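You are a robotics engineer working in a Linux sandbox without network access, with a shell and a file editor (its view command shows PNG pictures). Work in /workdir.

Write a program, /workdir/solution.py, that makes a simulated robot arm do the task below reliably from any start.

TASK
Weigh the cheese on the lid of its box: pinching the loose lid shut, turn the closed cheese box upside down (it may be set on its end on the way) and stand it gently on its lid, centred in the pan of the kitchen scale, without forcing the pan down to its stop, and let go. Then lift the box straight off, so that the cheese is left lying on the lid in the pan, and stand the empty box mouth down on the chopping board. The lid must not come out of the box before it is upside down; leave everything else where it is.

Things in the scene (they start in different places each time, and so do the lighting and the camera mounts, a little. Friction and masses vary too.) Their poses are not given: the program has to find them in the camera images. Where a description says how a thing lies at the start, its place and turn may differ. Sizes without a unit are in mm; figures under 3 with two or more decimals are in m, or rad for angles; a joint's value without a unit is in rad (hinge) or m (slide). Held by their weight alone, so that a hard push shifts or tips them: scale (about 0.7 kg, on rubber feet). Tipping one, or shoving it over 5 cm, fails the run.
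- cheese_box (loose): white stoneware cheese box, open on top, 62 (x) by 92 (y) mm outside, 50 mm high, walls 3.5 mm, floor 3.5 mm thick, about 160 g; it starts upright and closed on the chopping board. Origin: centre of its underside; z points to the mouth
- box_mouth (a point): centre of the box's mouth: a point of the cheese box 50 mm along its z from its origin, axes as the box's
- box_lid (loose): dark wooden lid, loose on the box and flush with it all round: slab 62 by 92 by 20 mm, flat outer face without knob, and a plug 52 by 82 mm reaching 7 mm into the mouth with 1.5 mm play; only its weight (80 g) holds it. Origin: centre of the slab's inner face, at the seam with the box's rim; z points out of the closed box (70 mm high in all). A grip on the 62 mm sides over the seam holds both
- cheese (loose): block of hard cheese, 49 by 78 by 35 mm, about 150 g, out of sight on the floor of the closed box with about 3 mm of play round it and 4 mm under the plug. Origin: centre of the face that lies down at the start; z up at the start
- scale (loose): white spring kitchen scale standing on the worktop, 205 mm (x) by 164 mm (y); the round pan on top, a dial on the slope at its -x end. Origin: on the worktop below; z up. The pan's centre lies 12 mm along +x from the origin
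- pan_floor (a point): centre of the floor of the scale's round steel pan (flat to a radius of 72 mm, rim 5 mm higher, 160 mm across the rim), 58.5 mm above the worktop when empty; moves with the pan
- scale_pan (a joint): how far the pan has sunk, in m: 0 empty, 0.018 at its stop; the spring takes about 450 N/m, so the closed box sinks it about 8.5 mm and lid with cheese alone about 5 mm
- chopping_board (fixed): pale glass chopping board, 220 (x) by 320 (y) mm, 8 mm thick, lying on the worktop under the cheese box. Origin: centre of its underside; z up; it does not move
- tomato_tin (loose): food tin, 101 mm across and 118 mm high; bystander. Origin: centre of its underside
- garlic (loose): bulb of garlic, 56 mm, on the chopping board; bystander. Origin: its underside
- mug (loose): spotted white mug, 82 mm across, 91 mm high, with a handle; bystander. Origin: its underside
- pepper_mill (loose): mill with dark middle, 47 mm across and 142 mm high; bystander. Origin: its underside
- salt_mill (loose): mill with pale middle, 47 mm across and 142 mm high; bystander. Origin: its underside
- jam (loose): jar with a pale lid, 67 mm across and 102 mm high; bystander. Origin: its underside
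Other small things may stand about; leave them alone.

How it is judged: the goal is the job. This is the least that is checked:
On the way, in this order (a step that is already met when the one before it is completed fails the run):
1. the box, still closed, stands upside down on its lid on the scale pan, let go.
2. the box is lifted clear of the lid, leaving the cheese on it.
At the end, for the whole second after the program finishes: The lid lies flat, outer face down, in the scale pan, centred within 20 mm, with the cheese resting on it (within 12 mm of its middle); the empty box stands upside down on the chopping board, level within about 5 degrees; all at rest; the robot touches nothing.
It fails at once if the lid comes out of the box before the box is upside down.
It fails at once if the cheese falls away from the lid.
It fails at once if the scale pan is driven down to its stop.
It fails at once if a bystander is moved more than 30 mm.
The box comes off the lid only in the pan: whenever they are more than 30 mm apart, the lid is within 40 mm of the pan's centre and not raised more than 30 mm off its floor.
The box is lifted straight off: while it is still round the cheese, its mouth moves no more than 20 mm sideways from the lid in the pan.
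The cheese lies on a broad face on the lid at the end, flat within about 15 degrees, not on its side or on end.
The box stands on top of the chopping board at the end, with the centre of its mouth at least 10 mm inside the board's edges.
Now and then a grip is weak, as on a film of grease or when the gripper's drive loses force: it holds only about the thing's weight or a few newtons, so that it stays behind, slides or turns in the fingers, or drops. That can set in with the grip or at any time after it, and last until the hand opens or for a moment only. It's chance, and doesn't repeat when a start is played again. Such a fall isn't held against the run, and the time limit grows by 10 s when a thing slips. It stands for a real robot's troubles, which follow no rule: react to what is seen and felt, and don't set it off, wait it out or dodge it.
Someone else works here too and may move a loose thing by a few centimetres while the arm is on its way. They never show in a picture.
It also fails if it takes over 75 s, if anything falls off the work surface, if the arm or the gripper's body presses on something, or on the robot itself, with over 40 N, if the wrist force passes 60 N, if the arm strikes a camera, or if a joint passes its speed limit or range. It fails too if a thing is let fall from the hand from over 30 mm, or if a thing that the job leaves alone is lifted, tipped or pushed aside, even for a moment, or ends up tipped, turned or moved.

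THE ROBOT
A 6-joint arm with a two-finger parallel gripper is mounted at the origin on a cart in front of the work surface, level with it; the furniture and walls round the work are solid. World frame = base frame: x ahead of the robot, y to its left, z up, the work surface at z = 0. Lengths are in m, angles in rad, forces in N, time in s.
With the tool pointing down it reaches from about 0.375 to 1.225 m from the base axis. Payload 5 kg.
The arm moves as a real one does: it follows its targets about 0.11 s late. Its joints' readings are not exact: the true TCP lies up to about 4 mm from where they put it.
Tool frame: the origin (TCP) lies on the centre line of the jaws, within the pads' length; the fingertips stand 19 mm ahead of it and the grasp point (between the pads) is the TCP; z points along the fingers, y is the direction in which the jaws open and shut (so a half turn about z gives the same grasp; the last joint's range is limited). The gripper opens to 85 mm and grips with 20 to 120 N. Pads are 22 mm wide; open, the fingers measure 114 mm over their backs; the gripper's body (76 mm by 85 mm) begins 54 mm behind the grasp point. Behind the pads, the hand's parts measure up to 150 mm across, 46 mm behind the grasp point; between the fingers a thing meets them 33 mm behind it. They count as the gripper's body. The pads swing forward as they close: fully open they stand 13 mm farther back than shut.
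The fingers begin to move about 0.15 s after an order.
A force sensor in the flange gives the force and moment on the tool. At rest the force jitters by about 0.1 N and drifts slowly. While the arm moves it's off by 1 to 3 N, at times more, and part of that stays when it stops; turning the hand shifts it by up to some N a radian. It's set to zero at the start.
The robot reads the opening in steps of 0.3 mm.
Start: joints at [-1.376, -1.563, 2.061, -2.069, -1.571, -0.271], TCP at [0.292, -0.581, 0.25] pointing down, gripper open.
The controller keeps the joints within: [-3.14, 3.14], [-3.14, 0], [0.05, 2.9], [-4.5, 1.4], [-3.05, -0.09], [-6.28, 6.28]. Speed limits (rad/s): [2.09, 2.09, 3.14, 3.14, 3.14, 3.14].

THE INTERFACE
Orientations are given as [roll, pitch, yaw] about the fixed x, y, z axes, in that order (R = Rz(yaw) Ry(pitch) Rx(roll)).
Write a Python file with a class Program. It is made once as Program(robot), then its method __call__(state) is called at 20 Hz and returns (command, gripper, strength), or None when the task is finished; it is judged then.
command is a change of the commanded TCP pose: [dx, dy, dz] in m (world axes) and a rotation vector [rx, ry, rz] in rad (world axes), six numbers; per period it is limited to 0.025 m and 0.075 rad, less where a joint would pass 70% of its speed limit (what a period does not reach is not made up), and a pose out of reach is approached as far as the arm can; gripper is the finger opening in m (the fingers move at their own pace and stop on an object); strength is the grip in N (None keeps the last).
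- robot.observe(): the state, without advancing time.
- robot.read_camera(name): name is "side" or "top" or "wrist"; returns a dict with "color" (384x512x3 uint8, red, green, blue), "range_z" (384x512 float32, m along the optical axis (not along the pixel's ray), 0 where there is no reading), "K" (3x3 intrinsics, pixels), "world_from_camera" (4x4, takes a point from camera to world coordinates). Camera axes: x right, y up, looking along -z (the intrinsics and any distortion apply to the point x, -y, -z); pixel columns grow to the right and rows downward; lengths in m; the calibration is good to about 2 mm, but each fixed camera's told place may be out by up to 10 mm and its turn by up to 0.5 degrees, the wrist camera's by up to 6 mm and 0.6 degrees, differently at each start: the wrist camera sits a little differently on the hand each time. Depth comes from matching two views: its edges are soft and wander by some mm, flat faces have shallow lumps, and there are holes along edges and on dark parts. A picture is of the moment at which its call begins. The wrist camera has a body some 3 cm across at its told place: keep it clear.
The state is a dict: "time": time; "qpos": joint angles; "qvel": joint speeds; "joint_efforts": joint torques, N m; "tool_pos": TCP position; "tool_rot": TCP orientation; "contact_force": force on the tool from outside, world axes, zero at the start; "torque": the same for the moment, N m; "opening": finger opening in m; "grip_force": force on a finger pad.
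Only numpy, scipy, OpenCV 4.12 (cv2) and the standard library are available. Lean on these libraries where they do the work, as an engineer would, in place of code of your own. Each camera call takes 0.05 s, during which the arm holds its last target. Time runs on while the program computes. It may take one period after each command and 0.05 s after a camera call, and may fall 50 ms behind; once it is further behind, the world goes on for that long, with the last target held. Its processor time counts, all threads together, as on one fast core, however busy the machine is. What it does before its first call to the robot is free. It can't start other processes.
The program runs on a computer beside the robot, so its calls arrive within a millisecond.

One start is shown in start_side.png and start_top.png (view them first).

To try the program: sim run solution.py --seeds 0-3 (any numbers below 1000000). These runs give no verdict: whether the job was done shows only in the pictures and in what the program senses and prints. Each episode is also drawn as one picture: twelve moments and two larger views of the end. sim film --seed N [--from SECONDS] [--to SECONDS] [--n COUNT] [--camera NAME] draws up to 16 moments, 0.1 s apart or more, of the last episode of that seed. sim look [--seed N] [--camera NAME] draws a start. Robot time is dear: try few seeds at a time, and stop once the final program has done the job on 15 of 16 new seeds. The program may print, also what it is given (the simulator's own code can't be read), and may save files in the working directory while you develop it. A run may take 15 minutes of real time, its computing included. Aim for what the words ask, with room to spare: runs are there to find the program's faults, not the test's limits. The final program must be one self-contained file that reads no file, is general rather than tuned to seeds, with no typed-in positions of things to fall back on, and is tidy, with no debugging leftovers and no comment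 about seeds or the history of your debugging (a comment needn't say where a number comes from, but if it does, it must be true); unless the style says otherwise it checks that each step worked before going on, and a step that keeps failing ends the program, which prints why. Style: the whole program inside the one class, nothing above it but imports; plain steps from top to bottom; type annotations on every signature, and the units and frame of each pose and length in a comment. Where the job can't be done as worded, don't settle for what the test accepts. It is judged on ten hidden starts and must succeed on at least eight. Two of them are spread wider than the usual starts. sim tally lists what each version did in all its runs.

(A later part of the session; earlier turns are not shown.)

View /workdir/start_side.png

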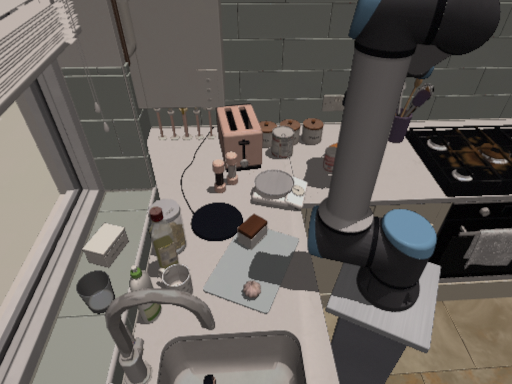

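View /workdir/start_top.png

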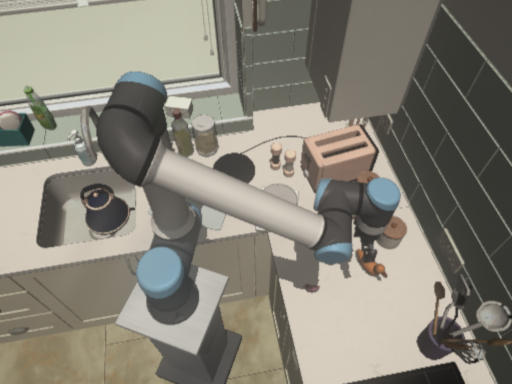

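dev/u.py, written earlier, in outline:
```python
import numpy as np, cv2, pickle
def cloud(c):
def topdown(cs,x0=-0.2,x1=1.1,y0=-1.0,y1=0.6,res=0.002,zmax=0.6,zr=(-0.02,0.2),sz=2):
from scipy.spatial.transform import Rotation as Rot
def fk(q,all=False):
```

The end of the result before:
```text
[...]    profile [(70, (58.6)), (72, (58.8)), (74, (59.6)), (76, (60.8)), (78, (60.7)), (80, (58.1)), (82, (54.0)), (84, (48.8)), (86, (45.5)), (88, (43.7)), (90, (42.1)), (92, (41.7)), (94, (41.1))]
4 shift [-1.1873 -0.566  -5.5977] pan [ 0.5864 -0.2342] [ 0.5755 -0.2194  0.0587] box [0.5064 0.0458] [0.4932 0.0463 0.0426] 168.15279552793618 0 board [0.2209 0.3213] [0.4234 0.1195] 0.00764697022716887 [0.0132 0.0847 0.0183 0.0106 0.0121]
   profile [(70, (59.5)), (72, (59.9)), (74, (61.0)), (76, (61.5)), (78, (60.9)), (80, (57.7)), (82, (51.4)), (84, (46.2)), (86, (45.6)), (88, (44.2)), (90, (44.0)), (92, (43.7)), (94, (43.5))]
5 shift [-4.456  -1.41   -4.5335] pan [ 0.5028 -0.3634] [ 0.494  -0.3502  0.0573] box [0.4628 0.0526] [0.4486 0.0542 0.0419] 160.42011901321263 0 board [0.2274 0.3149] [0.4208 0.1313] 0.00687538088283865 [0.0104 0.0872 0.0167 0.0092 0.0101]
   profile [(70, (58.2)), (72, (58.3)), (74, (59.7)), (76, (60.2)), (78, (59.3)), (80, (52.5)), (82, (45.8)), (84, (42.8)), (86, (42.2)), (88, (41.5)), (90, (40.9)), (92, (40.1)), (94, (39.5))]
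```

```bash
cd /workdir; cat > dev/wrap.txt <<'E'

import pickle, os, inspect, time as _t
Base=Program
class Spy:
    def __init__(s,r): s.r=r; s.pics=[]
    def observe(s): return s.r.observe()
    def read_camera(s,n):
        st=s.r.observe(); p=s.r.read_camera(n); s.pics.append((n,st,p)); return p
class Program(Base):
    def __init__(s,robot):
        np.set_printoptions(precision=4,suppress=True,linewidth=200)
        super().__init__(Spy(robot)); s.log=[]; s.ev=[]
    def where(s):
        g=s.steps;o=[]
        while g is not None and g.gi_frame is not None: o.append(g.gi_code.co_name); g=g.gi_yieldfrom
        return '/'.join(o[1:])
    def __call__(s,st):
        try: c=super().__call__(st)
        except Exception:
            import traceback; traceback.print_exc(); print(traceback.format_exc()); c=None
        s.log.append((st,s.where(),s.target.copy(),s.opening,s.strength))
        if c is None or (len(s.log)%40==0 and False): s.save()
        return c
    def save(s):
        i=0
        while os.path.exists(f'/workdir/dev/log{i}.pkl'): i+=1
        print('log',i)
        pickle.dump(dict(log=s.log,pics=s.robot.pics,ev=s.ev,shift=s.camera_shift,heading=s.heading,obst=s.obstacles,board=s.board,pan=s.pan),open(f'/workdir/dev/log{i}.pkl','wb'))
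    def find_box(s,*a):
        b=super().find_box(*a)
        print('%.1f box'%s.state['time'],None if b is None else (b[:3,3].round(4).tolist(),s.turns(b),round(float(np.degrees(s.yaw(b))),1),'under %.4f'%s.underside(b),b[2,:3].round(2).tolist())); return b
    def find_pan(s,*a):
        b=super().find_pan(*a); print('%.1f pan'%s.state['time'],b); return b
    def find_in_hand(s,g,*a,**k):
        b=super().find_in_hand(g,*a,**k); s.ev.append((s.state['time'],len(s.robot.pics)-1,g,b))
        if inspect.currentframe().f_back.f_code.co_name!='slipped' or b is None or not s.near(b,g,.002,.03):
            print('%.1f hand'%s.state['time'],None if b is None else (np.round(s.difference(g,b)[0]*1e3,1),round(float(np.degrees(s.difference(g,b)[1][1])),1)),'open %.4f grip %.0f'%(s.state['opening'],s.state['grip_force']))
        return b
E
cat > dev/go.sh <<'E'
cd /workdir; cat solution.py dev/wrap.txt > dev/dbg.py; sim run dev/dbg.py --seeds $1
E
sh dev/go.sh 0-0
```

```text
seed 0: ran (21.75 s, 0.05 s of it while the program computed)
  peaks (forces smoothed over 0.04 s; joint_speed as a share of its limit): {'wrist_N': 9.1, 'joint_speed': 0.48}
  printed:
    1.7 pan [ 0.5244 -0.2175  0.0584]
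    3.1 box ([0.482, 0.0706, 0.0424], 0, -176.2, 'under 0.0074', [0.0, 0.0, 1.0])
    4.2 box ([0.4835, 0.0679, 0.0437], 0, -174.9, 'under 0.0087', [0.0, 0.0, 1.0])
    5.5 hand (array([-2.8,  0. ,  2.6]), -0.2) open 0.0849 grip 0
    6.3 hand (array([-0.3,  0. ,  0.4]), -0.2) open 0.0615 grip 64
    9.2 hand (array([-0.3,  0. , -0. ]), -0.3) open 0.0612 grip 67
    11.7 box ([0.4595, 0.097, 0.0529], 1, -171.3, 'under 0.0069', [0.0, 1.0, 0.0])
    13.6 box None
    14.9 box ([0.4601, 0.096, 0.0533], 1, -171.7, 'under 0.0073', [0.0, 1.0, 0.0])
    15.8 box None
    17.1 box ([0.4606, 0.0957, 0.0533], 1, -170.3, 'under 0.0073', [0.0, 1.0, 0.0])
    18.1 box None
    19.4 box ([0.4605, 0.0966, 0.0533], 1, -170.0, 'under 0.0073', [-0.0, 1.0, 0.0])
    20.4 box ([0.4606, 0.0946, 0.0542], 1, -171.2, 'under 0.0082', [0.0, 1.0, 0.0])
    Stopped at 20.4 s: the box does not stay where it was seen
    log 0
seed 0 drawn, picture: /workdir/pics/film_8_0.png
1 run
```

```bash
cd /workdir/dev; cat > pics.py <<'E'
import sys
from u import *
d=pickle.load(open(f'log{sys.argv[1]}.pkl','rb'));o=[]
W=[p for p in d['pics'] if p[0]=='wrist'];ts=np.array([p[1]['time'] for p in W])
for t in map(float,sys.argv[2:]):
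    n,st,c=W[np.argmin(abs(ts-t))];p,ok=cloud(c);h=cv2.applyColorMap(np.clip((p[...,2]+.01)/.15*255,0,255).astype(np.uint8),cv2.COLORMAP_TURBO);h[~ok]=0
    a=c['color'][...,::-1].copy();cv2.putText(a,'%.2f'%st['time'],(5,20),0,.7,(0,0,255),2);o.append(np.hstack([a,h]))
if len(o)%2:o.append(o[0]*0)
cv2.imwrite('m.png',np.vstack([np.hstack(o[i:i+2]) for i in range(0,len(o),2)]))
E
cat > tr.py <<'E'
import sys
from u import *
np.set_printoptions(precision=1,suppress=True,linewidth=220,floatmode='fixed')
d=pickle.load(open(f'log{sys.argv[1]}.pkl','rb'));a,b=float(sys.argv[2]),float(sys.argv[3]);k=int(sys.argv[4]) if len(sys.argv)>4 else 1
for st,w,T,o,s in [l for l in d['log'] if a<=l[0]['time']<=b][::k]:
    print('%.2f'%st['time'],w[-38:],st['tool_pos']*1e3,'tz %.1f'%(T[2,3]*1e3),'F',st['contact_force'],'M',st['torque']*100,'o %.1f g %.0f'%(st['opening']*1e3,st['grip_force']),'e',np.round(st['joint_efforts'][1:5]*10,1))
E
python3 pics.py 0 4.2 5.5 6.3 9.2 11.7 13.6; python3 tr.py 0 4.2 11.8
```

View /workdir/dev/m.png

View /workdir/pics/film_8_0.png

```text
4.20 stand_on_end/pick/move/follow [487.3  -8.4 117.5] tz 112.6 F [ 3.7 -2.1  5.8] M [-121.6  -22.2   -8.7] o 85.1 g 0 e [-316.9 -326.1  -28.8    7.9]
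4.30 stand_on_end/pick/move/follow [487.4  -8.2 117.4] tz 107.6 F [ 3.7 -3.1  7.1] M [-120.8  -20.1   -6.6] o 85.1 g 0 e [-214.5 -288.2  -40.3    9.6]
4.35 stand_on_end/pick/move/follow [487.7  -7.0 115.6] tz 102.2 F [ 3.7 -4.1  6.2] M [-123.1  -21.2   -8.7] o 85.1 g 0 e [-225.8 -281.7  -35.9    9.2]
4.40 stand_on_end/pick/move/follow [487.9  -4.5 112.1] tz 97.1 F [ 2.7 -2.8  6.6] M [-121.8  -21.8   -8.3] o 85.1 g 0 e [-257.7 -298.9  -33.2    8.8]
4.45 stand_on_end/pick/move/follow [488.1  -1.3 107.6] tz 93.2 F [ 4.3 -2.4  5.2] M [-123.6  -23.6   -9.4] o 85.1 g 0 e [-295.9 -310.7  -29.9    8.5]
4.50 stand_on_end/pick/move/follow [488.2   2.2 102.6] tz 91.3 F [ 4.0 -2.7  5.1] M [-123.7  -24.5  -10.0] o 84.9 g 0 e [-341.6 -323.0  -26.0    8.0]
4.55 stand_on_end/pick/move/follow [488.3   5.5  98.1] tz 91.2 F [ 4.6 -1.2  4.4] M [-123.6  -25.4  -10.2] o 84.9 g 0 e [-392.7 -336.4  -21.5    7.5]
4.60 stand_on_end/pick/move/follow [488.3   8.1  94.6] tz 90.6 F [ 4.3 -1.6  4.7] M [-123.3  -25.8  -10.1] o 84.9 g 0 e [-419.8 -343.1  -19.5    7.3]
4.65 stand_on_end/pick/move/follow [488.3   9.6  92.6] tz 88.9 F [ 4.0 -2.3  4.8] M [-123.1  -24.2   -9.6] o 84.9 g 0 e [-387.1 -326.0  -24.8    7.9]
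4.70 stand_on_end/pick/move/follow [488.4  10.4  91.4] tz 86.3 F [ 3.4 -2.9  6.0] M [-121.9  -24.9   -9.6] o 84.9 g 0 e [-336.9 -299.4  -29.9    8.9]
4.75 stand_on_end/pick/move/follow [488.5  11.2  90.3] tz 83.0 F [ 3.5 -3.9  6.7] M [-122.9  -24.9   -9.8] o 84.9 g 0 e [-310.2 -284.8  -32.2    9.3]
4.80 stand_on_end/pick/move/follow [488.5  12.6  88.5] tz 79.3 F [ 3.6 -3.3  5.6] M [-123.0  -24.5   -9.0] o 85.1 g 0 e [-303.2 -281.3  -32.6    9.3]
4.85 stand_on_end/pick/move/follow [488.4  14.5  86.0] tz 75.2 F [ 3.9 -4.0  5.7] M [-123.3  -25.1   -9.5] o 84.9 g 0 e [-306.2 -282.4  -32.3    9.3]
4.90 stand_on_end/pick/move/follow [488.2  16.9  82.9] tz 71.1 F [ 4.2 -3.4  6.2] M [-122.5  -24.7   -9.6] o 84.9 g 0 e [-314.0 -284.8  -31.5    8.9]
4.95 stand_on_end/pick/move/follow [487.8  19.7  79.2] tz 67.1 F [ 4.1 -2.6  5.7] M [-122.5  -24.6   -8.2] o 84.9 g 0 e [-325.5 -290.0  -30.9    8.9]
5.00 stand_on_end/pick/move/follow [487.6  22.7  75.4] tz 63.3 F [ 4.2 -3.4  5.9] M [-123.2  -23.9   -8.7] o 84.9 g 0 e [-334.4 -287.9  -29.0    8.5]
5.05 stand_on_end/pick/move/follow [487.3  25.8  71.4] tz 60.2 F [ 3.6 -3.2  5.6] M [-122.9  -25.1  -10.0] o 84.9 g 0 e [-348.1 -290.5  -28.1    8.4]
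5.10 stand_on_end/pick/move/follow [487.0  28.8  67.5] tz 57.7 F [ 2.6 -2.5  4.5] M [-122.4  -23.9   -8.4] o 84.9 g 0 e [-362.1 -292.2  -26.7    8.1]
5.15 stand_on_end/pick/move/follow [486.7  31.6  63.9] tz 56.1 F [ 2.0 -3.1  4.3] M [-122.6  -24.9   -8.8] o 84.9 g 0 e [-376.6 -293.8  -25.4    7.9]
5.20 stand_on_end/pick/move/follow [486.5  33.9  60.9] tz 55.7 F [ 3.5 -3.4  4.6] M [-122.2  -24.5   -8.8] o 84.9 g 0 e [-382.9 -295.4  -23.8    7.6]
5.25 stand_on_end/pick/move/settle [486.2  35.8  58.5] tz 55.7 F [ 3.5 -3.8  5.3] M [-122.9  -24.8   -8.3] o 84.9 g 0 e [-406.2 -299.1  -22.7    7.5]
5.30 stand_on_end/pick/move/settle [486.1  37.1  56.9] tz 55.7 F [ 4.2 -2.4  4.7] M [-123.5  -25.3   -9.4] o 84.9 g 0 e [-399.8 -294.0  -23.9    7.7]
5.35 stand_on_end/pick/move/settle [486.0  37.7  56.2] tz 55.7 F [ 3.9 -2.0  5.9] M [-122.9  -24.5   -9.5] o 84.9 g 0 e [-381.0 -283.8  -26.4    8.1]
5.40 stand_on_end/pick/move/settle [486.0  37.9  55.9] tz 55.7 F [ 3.4 -2.2  5.1] M [-122.2  -24.9   -8.7] o 84.9 g 0 e [-367.2 -276.1  -27.8    8.5]
5.45 stand_on_end/pick/move/settle [486.1  38.0  55.7] tz 55.7 F [ 3.6 -2.6  5.8] M [-122.5  -24.7   -9.4] o 84.9 g 0 e [-360.4 -272.8  -28.5    8.6]
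5.50 stand_on_end/pick/move/follow [486.1  38.0  55.7] tz 55.5 F [ 3.4 -2.8  5.2] M [-123.0  -25.1   -9.4] o 84.9 g 0 e [-357.5 -271.7  -29.0    8.7]
5.60 stand_on_end/pick/move/follow [486.1  38.1  55.7] tz 55.3 F [ 3.4 -3.6  5.6] M [-126.9  -25.4   -9.0] o 84.9 g 0 e [-357.9 -261.7  -30.0   11.2]
5.65 stand_on_end/pick/move/follow [486.1  38.7  55.6] tz 55.3 F [ 3.3 -2.9  6.1] M [-125.6  -25.2   -9.6] o 84.9 g 0 e [-356.4 -263.4  -29.3    9.9]
5.70 stand_on_end/pick/move/settle [486.0  39.8  55.5] tz 55.3 F [ 3.5 -2.9  5.6] M [-123.4  -24.8   -9.7] o 84.9 g 0 e [-355.2 -272.7  -28.9    8.2]
5.75 stand_on_end/pick/move/settle [485.9  40.7  55.4] tz 55.3 F [ 4.0 -3.0  5.5] M [-121.6  -25.0  -10.4] o 84.9 g 0 e [-354.5 -277.2  -28.9    7.4]
5.80 stand_on_end/pick/move/settle [485.8  41.3  55.3] tz 55.3 F [ 3.8 -2.6  5.3] M [-121.8  -25.1   -9.1] o 84.9 g 0 e [-354.8 -275.6  -29.1    8.0]
5.85 stand_on_end/pick/fingers [485.8  41.6  55.3] tz 55.3 F [ 3.8 -2.8  5.3] M [-122.3  -24.7   -9.9] o 84.9 g 0 e [-355.0 -272.6  -29.1    8.4]
5.90 stand_on_end/pick/fingers [485.8  41.6  55.3] tz 55.3 F [ 3.8 -2.8  5.6] M [-122.6  -24.6   -8.9] o 84.9 g 0 e [-355.0 -271.2  -29.2    8.7]
5.95 stand_on_end/pick/fingers [485.8  41.7  55.3] tz 55.3 F [ 4.0 -2.9  5.4] M [-123.3  -24.4   -9.3] o 84.9 g 0 e [-355.2 -270.5  -29.2    8.8]
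6.00 stand_on_end/pick/fingers [485.8  41.7  55.3] tz 55.3 F [ 4.2 -2.8  5.7] M [-123.6  -24.7   -9.6] o 84.9 g 0 e [-355.2 -270.4  -29.3    8.8]
6.05 stand_on_end/pick/fingers [485.8  41.7  55.3] tz 55.3 F [ 3.7 -3.0  5.6] M [-124.0  -24.8   -9.2] o 79.4 g 0 e [-355.2 -270.2  -29.3    8.9]
6.10 stand_on_end/pick/fingers [485.8  41.7  55.3] tz 55.3 F [ 3.8 -2.5  5.7] M [-123.4  -25.8   -9.1] o 72.9 g 0 e [-355.1 -270.3  -29.2    8.8]
6.15 stand_on_end/pick/fingers [485.8  41.7  55.3] tz 55.3 F [ 4.1 -3.0  5.2] M [-124.0  -25.1   -9.7] o 65.8 g 0 e [-355.2 -270.3  -29.2    8.9]
6.20 stand_on_end/pick/fingers [486.0  41.7  55.4] tz 55.3 F [ 5.0 -2.8  9.2] M [-75.1 -18.1 -20.6] o 61.5 g 64 e [-271.2 -211.1  -27.7   -2.9]
6.25 stand_on_end/pick/fingers [486.0  41.6  55.4] tz 55.3 F [ 4.1 -2.4 10.7] M [-33.1  -7.3 -15.4] o 61.5 g 64 e [-339.1 -253.8  -30.1    2.7]
6.30 stand_on_end/turn/move_box/move/follow [486.0  41.7  55.4] tz 58.0 F [ 4.1 -2.6 10.5] M [-36.3  -7.5 -15.8] o 61.5 g 64 e [-336.6 -254.7  -30.2    2.9]
6.40 stand_on_end/turn/move_box/move/follow [486.0  41.7  55.5] tz 60.2 F [ 4.2 -3.4  2.0] M [-176.4  -36.3  -18.2] o 61.5 g 65 e [-426.9 -274.6  -21.4    8.8]
6.45 stand_on_end/turn/move_box/move/follow [485.7  41.8  56.3] tz 62.3 F [ 3.5 -2.5  0.5] M [-209.8  -30.2   -7.1] o 61.5 g 66 e [-421.9 -300.8  -25.9   15.9]
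6.55 stand_on_end/turn/follow [485.6  41.8  59.2] tz 62.2 F [ 3.3 -3.2  0.9] M [-203.9  -31.4  -10.0] o 61.2 g 66 e [-374.2 -285.2  -26.8   14.1]
6.60 stand_on_end/turn/follow [485.6  41.8  60.5] tz 62.4 F [ 3.5 -2.9  1.4] M [-196.8  -29.7   -8.7] o 61.2 g 66 e [-341.6 -281.2  -33.8   13.2]
6.65 stand_on_end/turn/follow [485.7  41.7  61.4] tz 64.1 F [ 3.9 -2.8  1.1] M [-198.3  -31.0   -9.7] o 61.2 g 66 e [-357.8 -274.4  -35.6   10.7]
6.75 stand_on_end/turn/follow [485.6  41.9  62.2] tz 65.3 F [ 4.0 -3.0  0.6] M [-213.4  -31.5   -8.9] o 61.2 g 66 e [-491.3 -275.1  -43.2    3.9]
6.80 stand_on_end/turn/follow [485.4  42.1  62.8] tz 68.4 F [ 3.4 -2.9  0.5] M [-204.6  -30.6   -8.3] o 61.2 g 66 e [-435.5 -282.7  -36.7    8.9]
6.90 stand_on_end/turn/follow [485.0  42.9  64.7] tz 70.3 F [ 3.2 -3.8  0.9] M [-213.0  -33.1   -8.8] o 61.2 g 66 e [-533.6 -274.7  -50.8   -3.1]
6.95 stand_on_end/turn/follow [484.7  43.3  66.0] tz 74.4 F [ 3.4 -2.8  0.8] M [-193.7  -30.8   -9.2] o 61.2 g 66 e [-419.6 -288.2  -38.1    7.7]
7.05 stand_on_end/turn/follow [484.0  44.7  69.2] tz 76.6 F [ 3.9 -4.5 -0.5] M [-202.4  -31.1   -8.5] o 61.2 g 66 e [-529.1 -281.5  -56.8  -10.5]
7.10 stand_on_end/turn/follow [483.5  45.5  71.1] tz 81.1 F [ 4.0 -1.9  0.5] M [-174.5  -29.4   -8.3] o 61.2 g 66 e [-384.0 -298.1  -39.7    5.8]
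7.20 stand_on_end/turn/follow [482.5  47.5  75.3] tz 83.5 F [ 3.6 -3.4 -1.7] M [-181.3  -30.4   -8.0] o 61.2 g 66 e [-488.6 -292.8  -61.0  -18.6]
7.25 stand_on_end/turn/follow [481.9  48.5  77.4] tz 87.5 F [ 3.3 -2.0 -2.1] M [-151.3  -27.1   -7.0] o 61.2 g 66 e [-340.5 -309.1  -41.9    2.9]
7.35 stand_on_end/turn/follow [480.7  51.1  82.0] tz 90.4 F [ 4.6 -3.2 -1.0] M [-147.9  -24.9   -6.6] o 61.2 g 66 e [-382.7 -310.8  -57.8  -19.4]
7.40 stand_on_end/turn/follow [480.0  52.4  84.1] tz 93.7 F [ 3.3  0.1 -1.0] M [-67.8 -15.0  -0.2] o 61.2 g 67 e [-334.2 -313.3  -51.5  -11.5]
7.50 stand_on_end/turn/follow [478.6  55.6  88.6] tz 96.4 F [ 3.6 -2.7 -2.1] M [-103.5  -19.7   -4.2] o 61.2 g 67 e [-287.2 -327.8  -54.5  -20.1]
7.55 stand_on_end/turn/follow [477.8  57.1  90.5] tz 98.9 F [ 4.6 -2.3 -2.9] M [-90.0 -21.3  -4.6] o 61.2 g 67 e [-286.1 -320.1  -53.8  -21.8]
7.65 stand_on_end/turn/follow [476.2  60.8  94.6] tz 101.0 F [ 2.8 -3.1 -3.4] M [-59.3 -12.9  -2.9] o 61.2 g 67 e [-218.7 -339.4  -52.2  -21.3]
7.70 stand_on_end/turn/follow [475.4  62.6  96.2] tz 102.6 F [ 3.6 -2.4 -4.4] M [-48.9 -15.8  -2.6] o 61.2 g 67 e [-223.8 -324.1  -53.8  -31.0]
7.80 stand_on_end/turn/follow [473.6  66.7  99.3] tz 103.8 F [ 3.9 -1.6 -4.0] M [-10.3  -4.8  -1.7] o 61.2 g 67 e [-180.1 -345.2  -50.5  -23.5]
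7.85 stand_on_end/turn/follow [472.9  68.6 100.5] tz 104.5 F [ 4.6 -2.8 -4.1] M [ -0.9 -10.5  -0.5] o 61.2 g 67 e [-181.7 -325.2  -50.6  -34.9]
7.95 stand_on_end/turn/follow [471.0  72.9 102.5] tz 104.8 F [ 3.0 -2.2 -4.7] M [37.2  4.3 -0.1] o 61.2 g 67 e [-166.9 -344.2  -49.1  -27.6]
8.00 stand_on_end/turn/follow [470.3  75.0 103.1] tz 104.5 F [ 3.0 -3.4 -5.1] M [44.6 -2.2  1.8] o 61.2 g 67 e [-142.1 -320.0  -46.6  -39.0]
8.10 stand_on_end/turn/follow [468.3  79.4 103.8] tz 104.0 F [ 3.7 -2.5 -5.5] M [85.2 11.9  0.5] o 61.2 g 67 e [-171.7 -338.2  -46.6  -31.5]
8.15 stand_on_end/turn/follow [467.6  81.5 103.9] tz 102.8 F [ 2.7 -4.0 -6.1] M [91.6  6.8  4.0] o 61.2 g 67 e [-151.5 -311.6  -41.3  -36.5]
8.25 stand_on_end/turn/follow [465.7  85.8 103.3] tz 101.7 F [ 3.7 -4.3 -6.7] M [126.3  19.8   0.5] o 61.2 g 67 e [-183.9 -326.4  -43.0  -37.3]
8.30 stand_on_end/turn/follow [465.1  87.9 103.0] tz 99.8 F [ 4.7 -3.9 -7.0] M [138.4  15.0   4.3] o 61.2 g 67 e [-216.8 -299.7  -37.6  -27.6]
8.40 stand_on_end/turn/follow [463.3  91.9 101.4] tz 98.6 F [ 3.4 -4.6 -6.7] M [162.6  27.1   0.9] o 61.2 g 67 e [-187.9 -311.3  -38.0  -45.6]
8.45 stand_on_end/turn/follow [462.7  93.8 100.6] tz 96.4 F [ 2.9 -3.7 -7.4] M [181.2  22.1   5.7] o 61.2 g 67 e [-313.6 -283.8  -37.2  -17.8]
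8.55 stand_on_end/turn/follow [461.2  97.2  98.5] tz 95.4 F [ 3.6 -4.9 -8.6] M [195.2  30.7   1.8] o 61.2 g 67 e [-235.5 -296.0  -32.7  -44.6]
8.60 stand_on_end/turn/follow [460.7  98.8  97.6] tz 93.5 F [ 4.2 -4.8 -9.4] M [211.4  29.7   5.0] o 61.2 g 67 e [-376.6 -270.1  -38.8  -16.8]
8.70 stand_on_end/turn/follow [459.5 101.5  95.4] tz 92.6 F [ 3.7 -5.5 -8.6] M [222.4  36.4   2.0] o 61.2 g 67 e [-312.3 -281.1  -32.8  -38.0]
8.75 stand_on_end/turn/follow [459.1 102.7  94.5] tz 91.4 F [ 4.7 -4.2 -9.4] M [235.7  35.7   6.0] o 61.2 g 67 e [-423.3 -259.5  -40.9  -17.5]
8.85 stand_on_end/turn/follow [458.3 104.6  92.6] tz 91.0 F [  3.1  -4.7 -10.2] M [244.3  40.3   1.0] o 61.2 g 67 e [-396.0 -267.2  -37.5  -29.4]
8.90 stand_on_end/turn/follow [458.0 105.4  92.0] tz 90.8 F [  3.6  -5.3 -10.3] M [252.4  40.0   3.8] o 61.2 g 67 e [-464.5 -253.2  -44.3  -17.2]
9.00 stand_on_end/set_down/settle [457.6 106.4  91.0] tz 90.8 F [ 3.4 -5.5 -9.9] M [259.7  42.9   1.2] o 61.2 g 67 e [-478.6 -256.2  -45.7  -19.5]
9.05 stand_on_end/set_down/settle [457.5 106.7  90.7] tz 90.8 F [  3.2  -5.7 -10.3] M [260.5  43.0   1.5] o 61.2 g 67 e [-474.0 -252.1  -45.2  -19.5]
9.10 stand_on_end/set_down/settle [457.5 106.8  90.6] tz 90.8 F [  3.3  -5.1 -10.1] M [259.2  42.8   1.4] o 61.2 g 67 e [-463.2 -252.4  -44.3  -21.1]
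9.15 stand_on_end/set_down/settle [457.5 106.9  90.5] tz 90.8 F [  3.6  -5.5 -10.1] M [258.0  42.7   2.0] o 61.2 g 67 e [-449.7 -252.0  -42.7  -23.1]
9.20 stand_on_end/set_down/settle [457.5 106.9  90.6] tz 90.8 F [  3.6  -5.5 -10.1] M [257.1  42.5   2.7] o 61.2 g 67 e [-442.2 -251.5  -41.7  -24.0]
9.25 stand_on_end/set_down/move/follow [457.5 106.9  90.6] tz 89.0 F [ 3.4 -5.4 -9.8] M [257.4  42.3   1.8] o 61.2 g 67 e [-439.1 -252.0  -41.8  -24.4]
9.35 stand_on_end/set_down/move/follow [457.5 106.9  90.5] tz 87.8 F [ 3.8 -5.6 -9.5] M [250.1  41.9   2.0] o 61.2 g 67 e [-383.7 -245.3  -45.4  -24.2]
9.40 stand_on_end/set_down/move/follow [457.6 106.9  89.9] tz 87.2 F [ 3.5 -5.5 -9.3] M [252.3  41.5   2.5] o 61.2 g 67 e [-407.4 -245.0  -42.7  -24.2]
9.45 stand_on_end/set_down/move/settle [457.6 106.9  88.9] tz 87.2 F [ 3.6 -5.2 -9.9] M [258.6  42.9   1.4] o 61.2 g 67 e [-450.6 -251.1  -40.1  -24.9]
9.50 stand_on_end/set_down/move/settle [457.5 106.9  87.9] tz 87.2 F [  3.3  -5.3 -10.5] M [262.2  43.0   3.3] o 61.2 g 67 e [-472.9 -254.1  -39.2  -25.3]
9.55 stand_on_end/set_down/move/settle [457.5 106.9  87.4] tz 87.2 F [  3.8  -5.2 -10.3] M [260.3  43.6   2.4] o 61.2 g 67 e [-464.6 -252.6  -40.0  -25.2]
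9.60 stand_on_end/set_down/move/settle [457.5 106.9  87.1] tz 87.2 F [ 3.9 -5.4 -9.7] M [258.8  42.8   2.3] o 61.2 g 67 e [-452.7 -250.0  -40.6  -25.1]
9.65 stand_on_end/set_down [457.5 106.9  87.0] tz 86.8 F [ 3.6 -5.6 -9.7] M [258.0  42.2   2.4] o 61.2 g 67 e [-446.1 -248.7  -41.0  -24.9]
9.70 stand_on_end/set_down [457.5 106.9  87.0] tz 86.4 F [ 3.6 -5.4 -9.6] M [256.0  41.8   2.2] o 61.2 g 67 e [-431.4 -246.7  -42.2  -24.8]
9.75 stand_on_end/set_down [457.5 106.9  86.8] tz 86.0 F [ 3.4 -5.7 -9.8] M [255.6  42.0   2.1] o 61.2 g 67 e [-431.6 -246.1  -41.7  -24.6]
9.80 stand_on_end/set_down [457.5 106.9  86.5] tz 85.6 F [  3.7  -5.1 -10.0] M [255.8  41.5   2.8] o 61.2 g 67 e [-436.8 -246.6  -41.5  -24.7]
9.85 stand_on_end/set_down [457.5 106.9  86.2] tz 85.2 F [ 3.9 -5.2 -9.3] M [256.4  42.0   2.9] o 61.2 g 67 e [-440.2 -246.9  -41.4  -24.7]
9.90 stand_on_end/set_down [457.5 106.9  85.8] tz 84.8 F [ 3.3 -4.9 -9.9] M [255.9  42.0   2.0] o 61.2 g 67 e [-442.0 -246.5  -41.3  -24.9]
9.95 stand_on_end/set_down [457.5 106.9  85.4] tz 84.4 F [ 3.6 -5.2 -9.5] M [256.2  41.8   2.2] o 61.2 g 67 e [-443.1 -246.3  -41.2  -24.9]
10.00 stand_on_end/set_down [457.5 106.9  85.0] tz 84.0 F [ 3.7 -5.3 -9.8] M [256.0  42.1   1.4] o 61.2 g 67 e [-443.8 -245.9  -41.2  -24.8]
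10.05 stand_on_end/set_down [457.5 106.9  84.6] tz 83.6 F [  3.4  -5.1 -10.0] M [256.2  42.0   2.0] o 61.2 g 67 e [-444.4 -245.4  -41.2  -24.8]
10.10 stand_on_end/set_down [457.5 106.9  84.2] tz 83.2 F [ 3.7 -5.2 -9.5] M [257.4  41.3   2.6] o 61.2 g 67 e [-444.8 -245.0  -41.3  -24.8]
10.15 stand_on_end/set_down [457.5 106.9  83.8] tz 82.8 F [ 3.8 -4.7 -9.9] M [256.7  42.2   3.0] o 61.2 g 67 e [-445.3 -244.6  -41.2  -24.9]
10.20 stand_on_end/set_down [457.5 106.9  83.4] tz 83.4 F [ 3.3 -4.7 -6.3] M [185.3  40.7   1.1] o 61.2 g 67 e [-445.5 -243.9  -41.1  -23.4]
10.25 stand_on_end/let_go_and_look/fingers [457.7 106.8  83.3] tz 83.4 F [ 1.2 -4.9  2.5] M [ 13.8  80.9 -36.6] o 61.2 g 68 e [-420.0 -218.9  -35.7   -1.7]
10.30 stand_on_end/let_go_and_look/fingers [457.8 106.8  83.4] tz 83.4 F [ 2.5 -5.5 -1.5] M [ 89.1  67.6 -22.4] o 61.2 g 68 e [-416.8 -226.7  -39.3   -9.8]
10.35 stand_on_end/let_go_and_look/fingers [457.8 106.9  83.4] tz 83.4 F [ 3.6 -5.8 -4.7] M [139.0  42.3   0.2] o 61.2 g 68 e [-420.2 -228.9  -39.0  -14.1]
10.40 stand_on_end/let_go_and_look/fingers [457.7 106.9  83.4] tz 83.4 F [ 4.0 -5.7 -5.8] M [160.5  30.2  10.9] o 61.2 g 67 e [-425.7 -229.5  -38.4  -15.5]
10.45 stand_on_end/let_go_and_look/fingers [457.7 106.9  83.4] tz 83.4 F [ 3.6 -4.9 -6.0] M [166.4  27.9   2.6] o 67.2 g 0 e [-427.1 -230.8  -38.1  -15.9]
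10.50 stand_on_end/let_go_and_look/fingers [457.7 106.9  83.4] tz 83.4 F [ 3.8 -5.0 -5.7] M [165.8  27.2   3.3] o 74.0 g 0 e [-426.8 -230.3  -38.0  -15.8]
10.55 stand_on_end/let_go_and_look/fingers [457.7 106.9  83.4] tz 83.4 F [ 3.9 -4.9 -5.9] M [165.7  27.4   2.3] o 80.5 g 0 e [-427.3 -230.6  -38.0  -15.8]
10.60 stand_on_end/let_go_and_look/fingers [457.7 106.9  83.4] tz 83.4 F [ 4.2 -4.9 -5.4] M [165.6  27.5   2.9] o 84.9 g 0 e [-426.8 -230.2  -37.9  -15.9]
10.65 stand_on_end/let_go_and_look/fingers [457.7 106.9  83.4] tz 83.4 F [ 3.8 -4.9 -5.7] M [164.9  27.7   3.0] o 84.9 g 0 e [-427.4 -230.6  -38.0  -15.8]
10.70 and_on_end/let_go_and_look/move/follow [457.7 106.9  83.4] tz 84.2 F [ 3.9 -5.0 -6.0] M [164.9  27.5   2.8] o 84.9 g 0 e [-427.4 -230.7  -38.0  -15.8]
10.75 and_on_end/let_go_and_look/move/follow [457.7 106.9  83.4] tz 86.4 F [ 3.3 -5.3 -6.0] M [165.3  28.0   1.9] o 84.9 g 0 e [-453.2 -238.2  -33.8  -15.4]
10.80 and_on_end/let_go_and_look/move/follow [457.6 107.4  83.7] tz 89.7 F [ 3.4 -6.2 -6.5] M [166.2  26.8   3.3] o 84.9 g 0 e [-494.7 -251.9  -24.1  -15.0]
10.85 and_on_end/let_go_and_look/move/follow [457.3 108.8  84.8] tz 94.0 F [ 3.4 -6.5 -7.4] M [166.0  27.7   2.5] o 84.9 g 0 e [-511.9 -261.6  -21.2  -14.0]
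10.90 and_on_end/let_go_and_look/move/follow [456.8 111.5  86.9] tz 98.9 F [ 4.6 -6.5 -7.2] M [167.2  29.0   1.6] o 84.9 g 0 e [-503.7 -265.1  -22.4  -14.3]
10.95 and_on_end/let_go_and_look/move/follow [456.2 115.5  90.0] tz 104.2 F [ 4.8 -6.7 -7.3] M [167.7  28.7   3.1] o 84.9 g 0 e [-482.3 -266.1  -25.3  -14.4]
11.00 and_on_end/let_go_and_look/move/follow [455.5 120.7  94.0] tz 109.7 F [ 4.3 -6.2 -7.8] M [167.6  29.1   1.9] o 84.9 g 0 e [-456.5 -266.4  -29.2  -14.5]
11.05 and_on_end/let_go_and_look/move/follow [454.6 126.7  98.6] tz 115.1 F [ 5.4 -5.4 -6.7] M [166.8  28.2   3.1] o 84.9 g 0 e [-430.8 -266.4  -32.9  -14.7]
11.10 and_on_end/let_go_and_look/move/follow [453.7 133.2 103.7] tz 120.2 F [ 3.8 -6.9 -7.2] M [166.6  29.1   1.9] o 84.9 g 0 e [-407.8 -266.0  -36.7  -14.9]
11.15 and_on_end/let_go_and_look/move/follow [452.7 140.0 109.1] tz 124.7 F [ 2.8 -5.1 -7.4] M [167.1  28.8   2.3] o 84.9 g 0 e [-388.7 -265.1  -40.2  -15.3]
11.20 and_on_end/let_go_and_look/move/follow [451.7 146.7 114.3] tz 128.3 F [ 2.5 -3.9 -7.2] M [167.3  28.1   2.9] o 84.9 g 0 e [-373.2 -263.3  -43.3  -15.6]
11.25 and_on_end/let_go_and_look/move/follow [450.7 153.0 119.3] tz 130.9 F [ 3.7 -4.4 -5.8] M [166.4  29.0   2.2] o 84.9 g 0 e [-361.3 -260.4  -46.0  -16.1]
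11.30 and_on_end/let_go_and_look/move/follow [449.8 158.5 123.7] tz 132.2 F [ 2.9 -5.6 -5.5] M [166.7  28.5   2.4] o 84.9 g 0 e [-351.7 -256.4  -48.6  -16.5]
11.35 and_on_end/let_go_and_look/move/follow [449.1 163.1 127.3] tz 132.3 F [ 2.9 -4.6 -5.7] M [167.2  29.0   2.6] o 84.9 g 0 e [-343.5 -251.2  -50.9  -17.0]
11.40 and_on_end/let_go_and_look/move/settle [448.6 166.3 129.9] tz 132.3 F [ 3.6 -4.8 -5.9] M [166.6  28.9   3.5] o 84.9 g 0 e [-342.2 -249.9  -51.3  -17.1]
11.45 and_on_end/let_go_and_look/move/settle [448.3 168.1 131.4] tz 132.3 F [ 3.5 -4.9 -6.8] M [166.4  27.9   3.2] o 84.9 g 0 e [-365.4 -264.4  -44.9  -16.2]
11.50 and_on_end/let_go_and_look/move/settle [448.1 169.0 132.0] tz 132.3 F [ 3.5 -4.9 -7.3] M [167.5  28.2   2.3] o 84.9 g 0 e [-388.9 -280.4  -39.7  -15.5]
11.55 and_on_end/let_go_and_look/move/settle [448.0 169.3 132.2] tz 132.3 F [ 4.0 -4.8 -6.5] M [167.7  28.9   2.9] o 84.9 g 0 e [-401.6 -289.0  -37.1  -15.0]
11.60 and_on_end/let_go_and_look/move/settle [447.9 169.4 132.3] tz 132.3 F [ 3.5 -5.2 -6.6] M [167.4  28.5   2.7] o 84.9 g 0 e [-407.0 -292.4  -35.8  -14.7]
11.65 and_on_end/let_go_and_look/move/settle [447.9 169.4 132.3] tz 132.3 F [ 3.8 -4.9 -6.4] M [167.2  28.7   3.1] o 84.9 g 0 e [-409.1 -293.3  -34.6  -15.2]
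11.70 stand_in_pan/pick/move/follow [447.9 169.4 132.3] tz 132.5 F [ 3.7 -5.3 -6.9] M [166.6  28.7   2.4] o 84.9 g 0 e [-410.0 -294.0  -35.2  -15.0]
11.80 stand_in_pan/pick/move/follow [447.9 169.3 132.3] tz 132.8 F [ 4.0 -4.5 -6.8] M [176.2  29.5   3.1] o 84.9 g 0 e [-497.1 -282.9  -51.1   -2.5]
```

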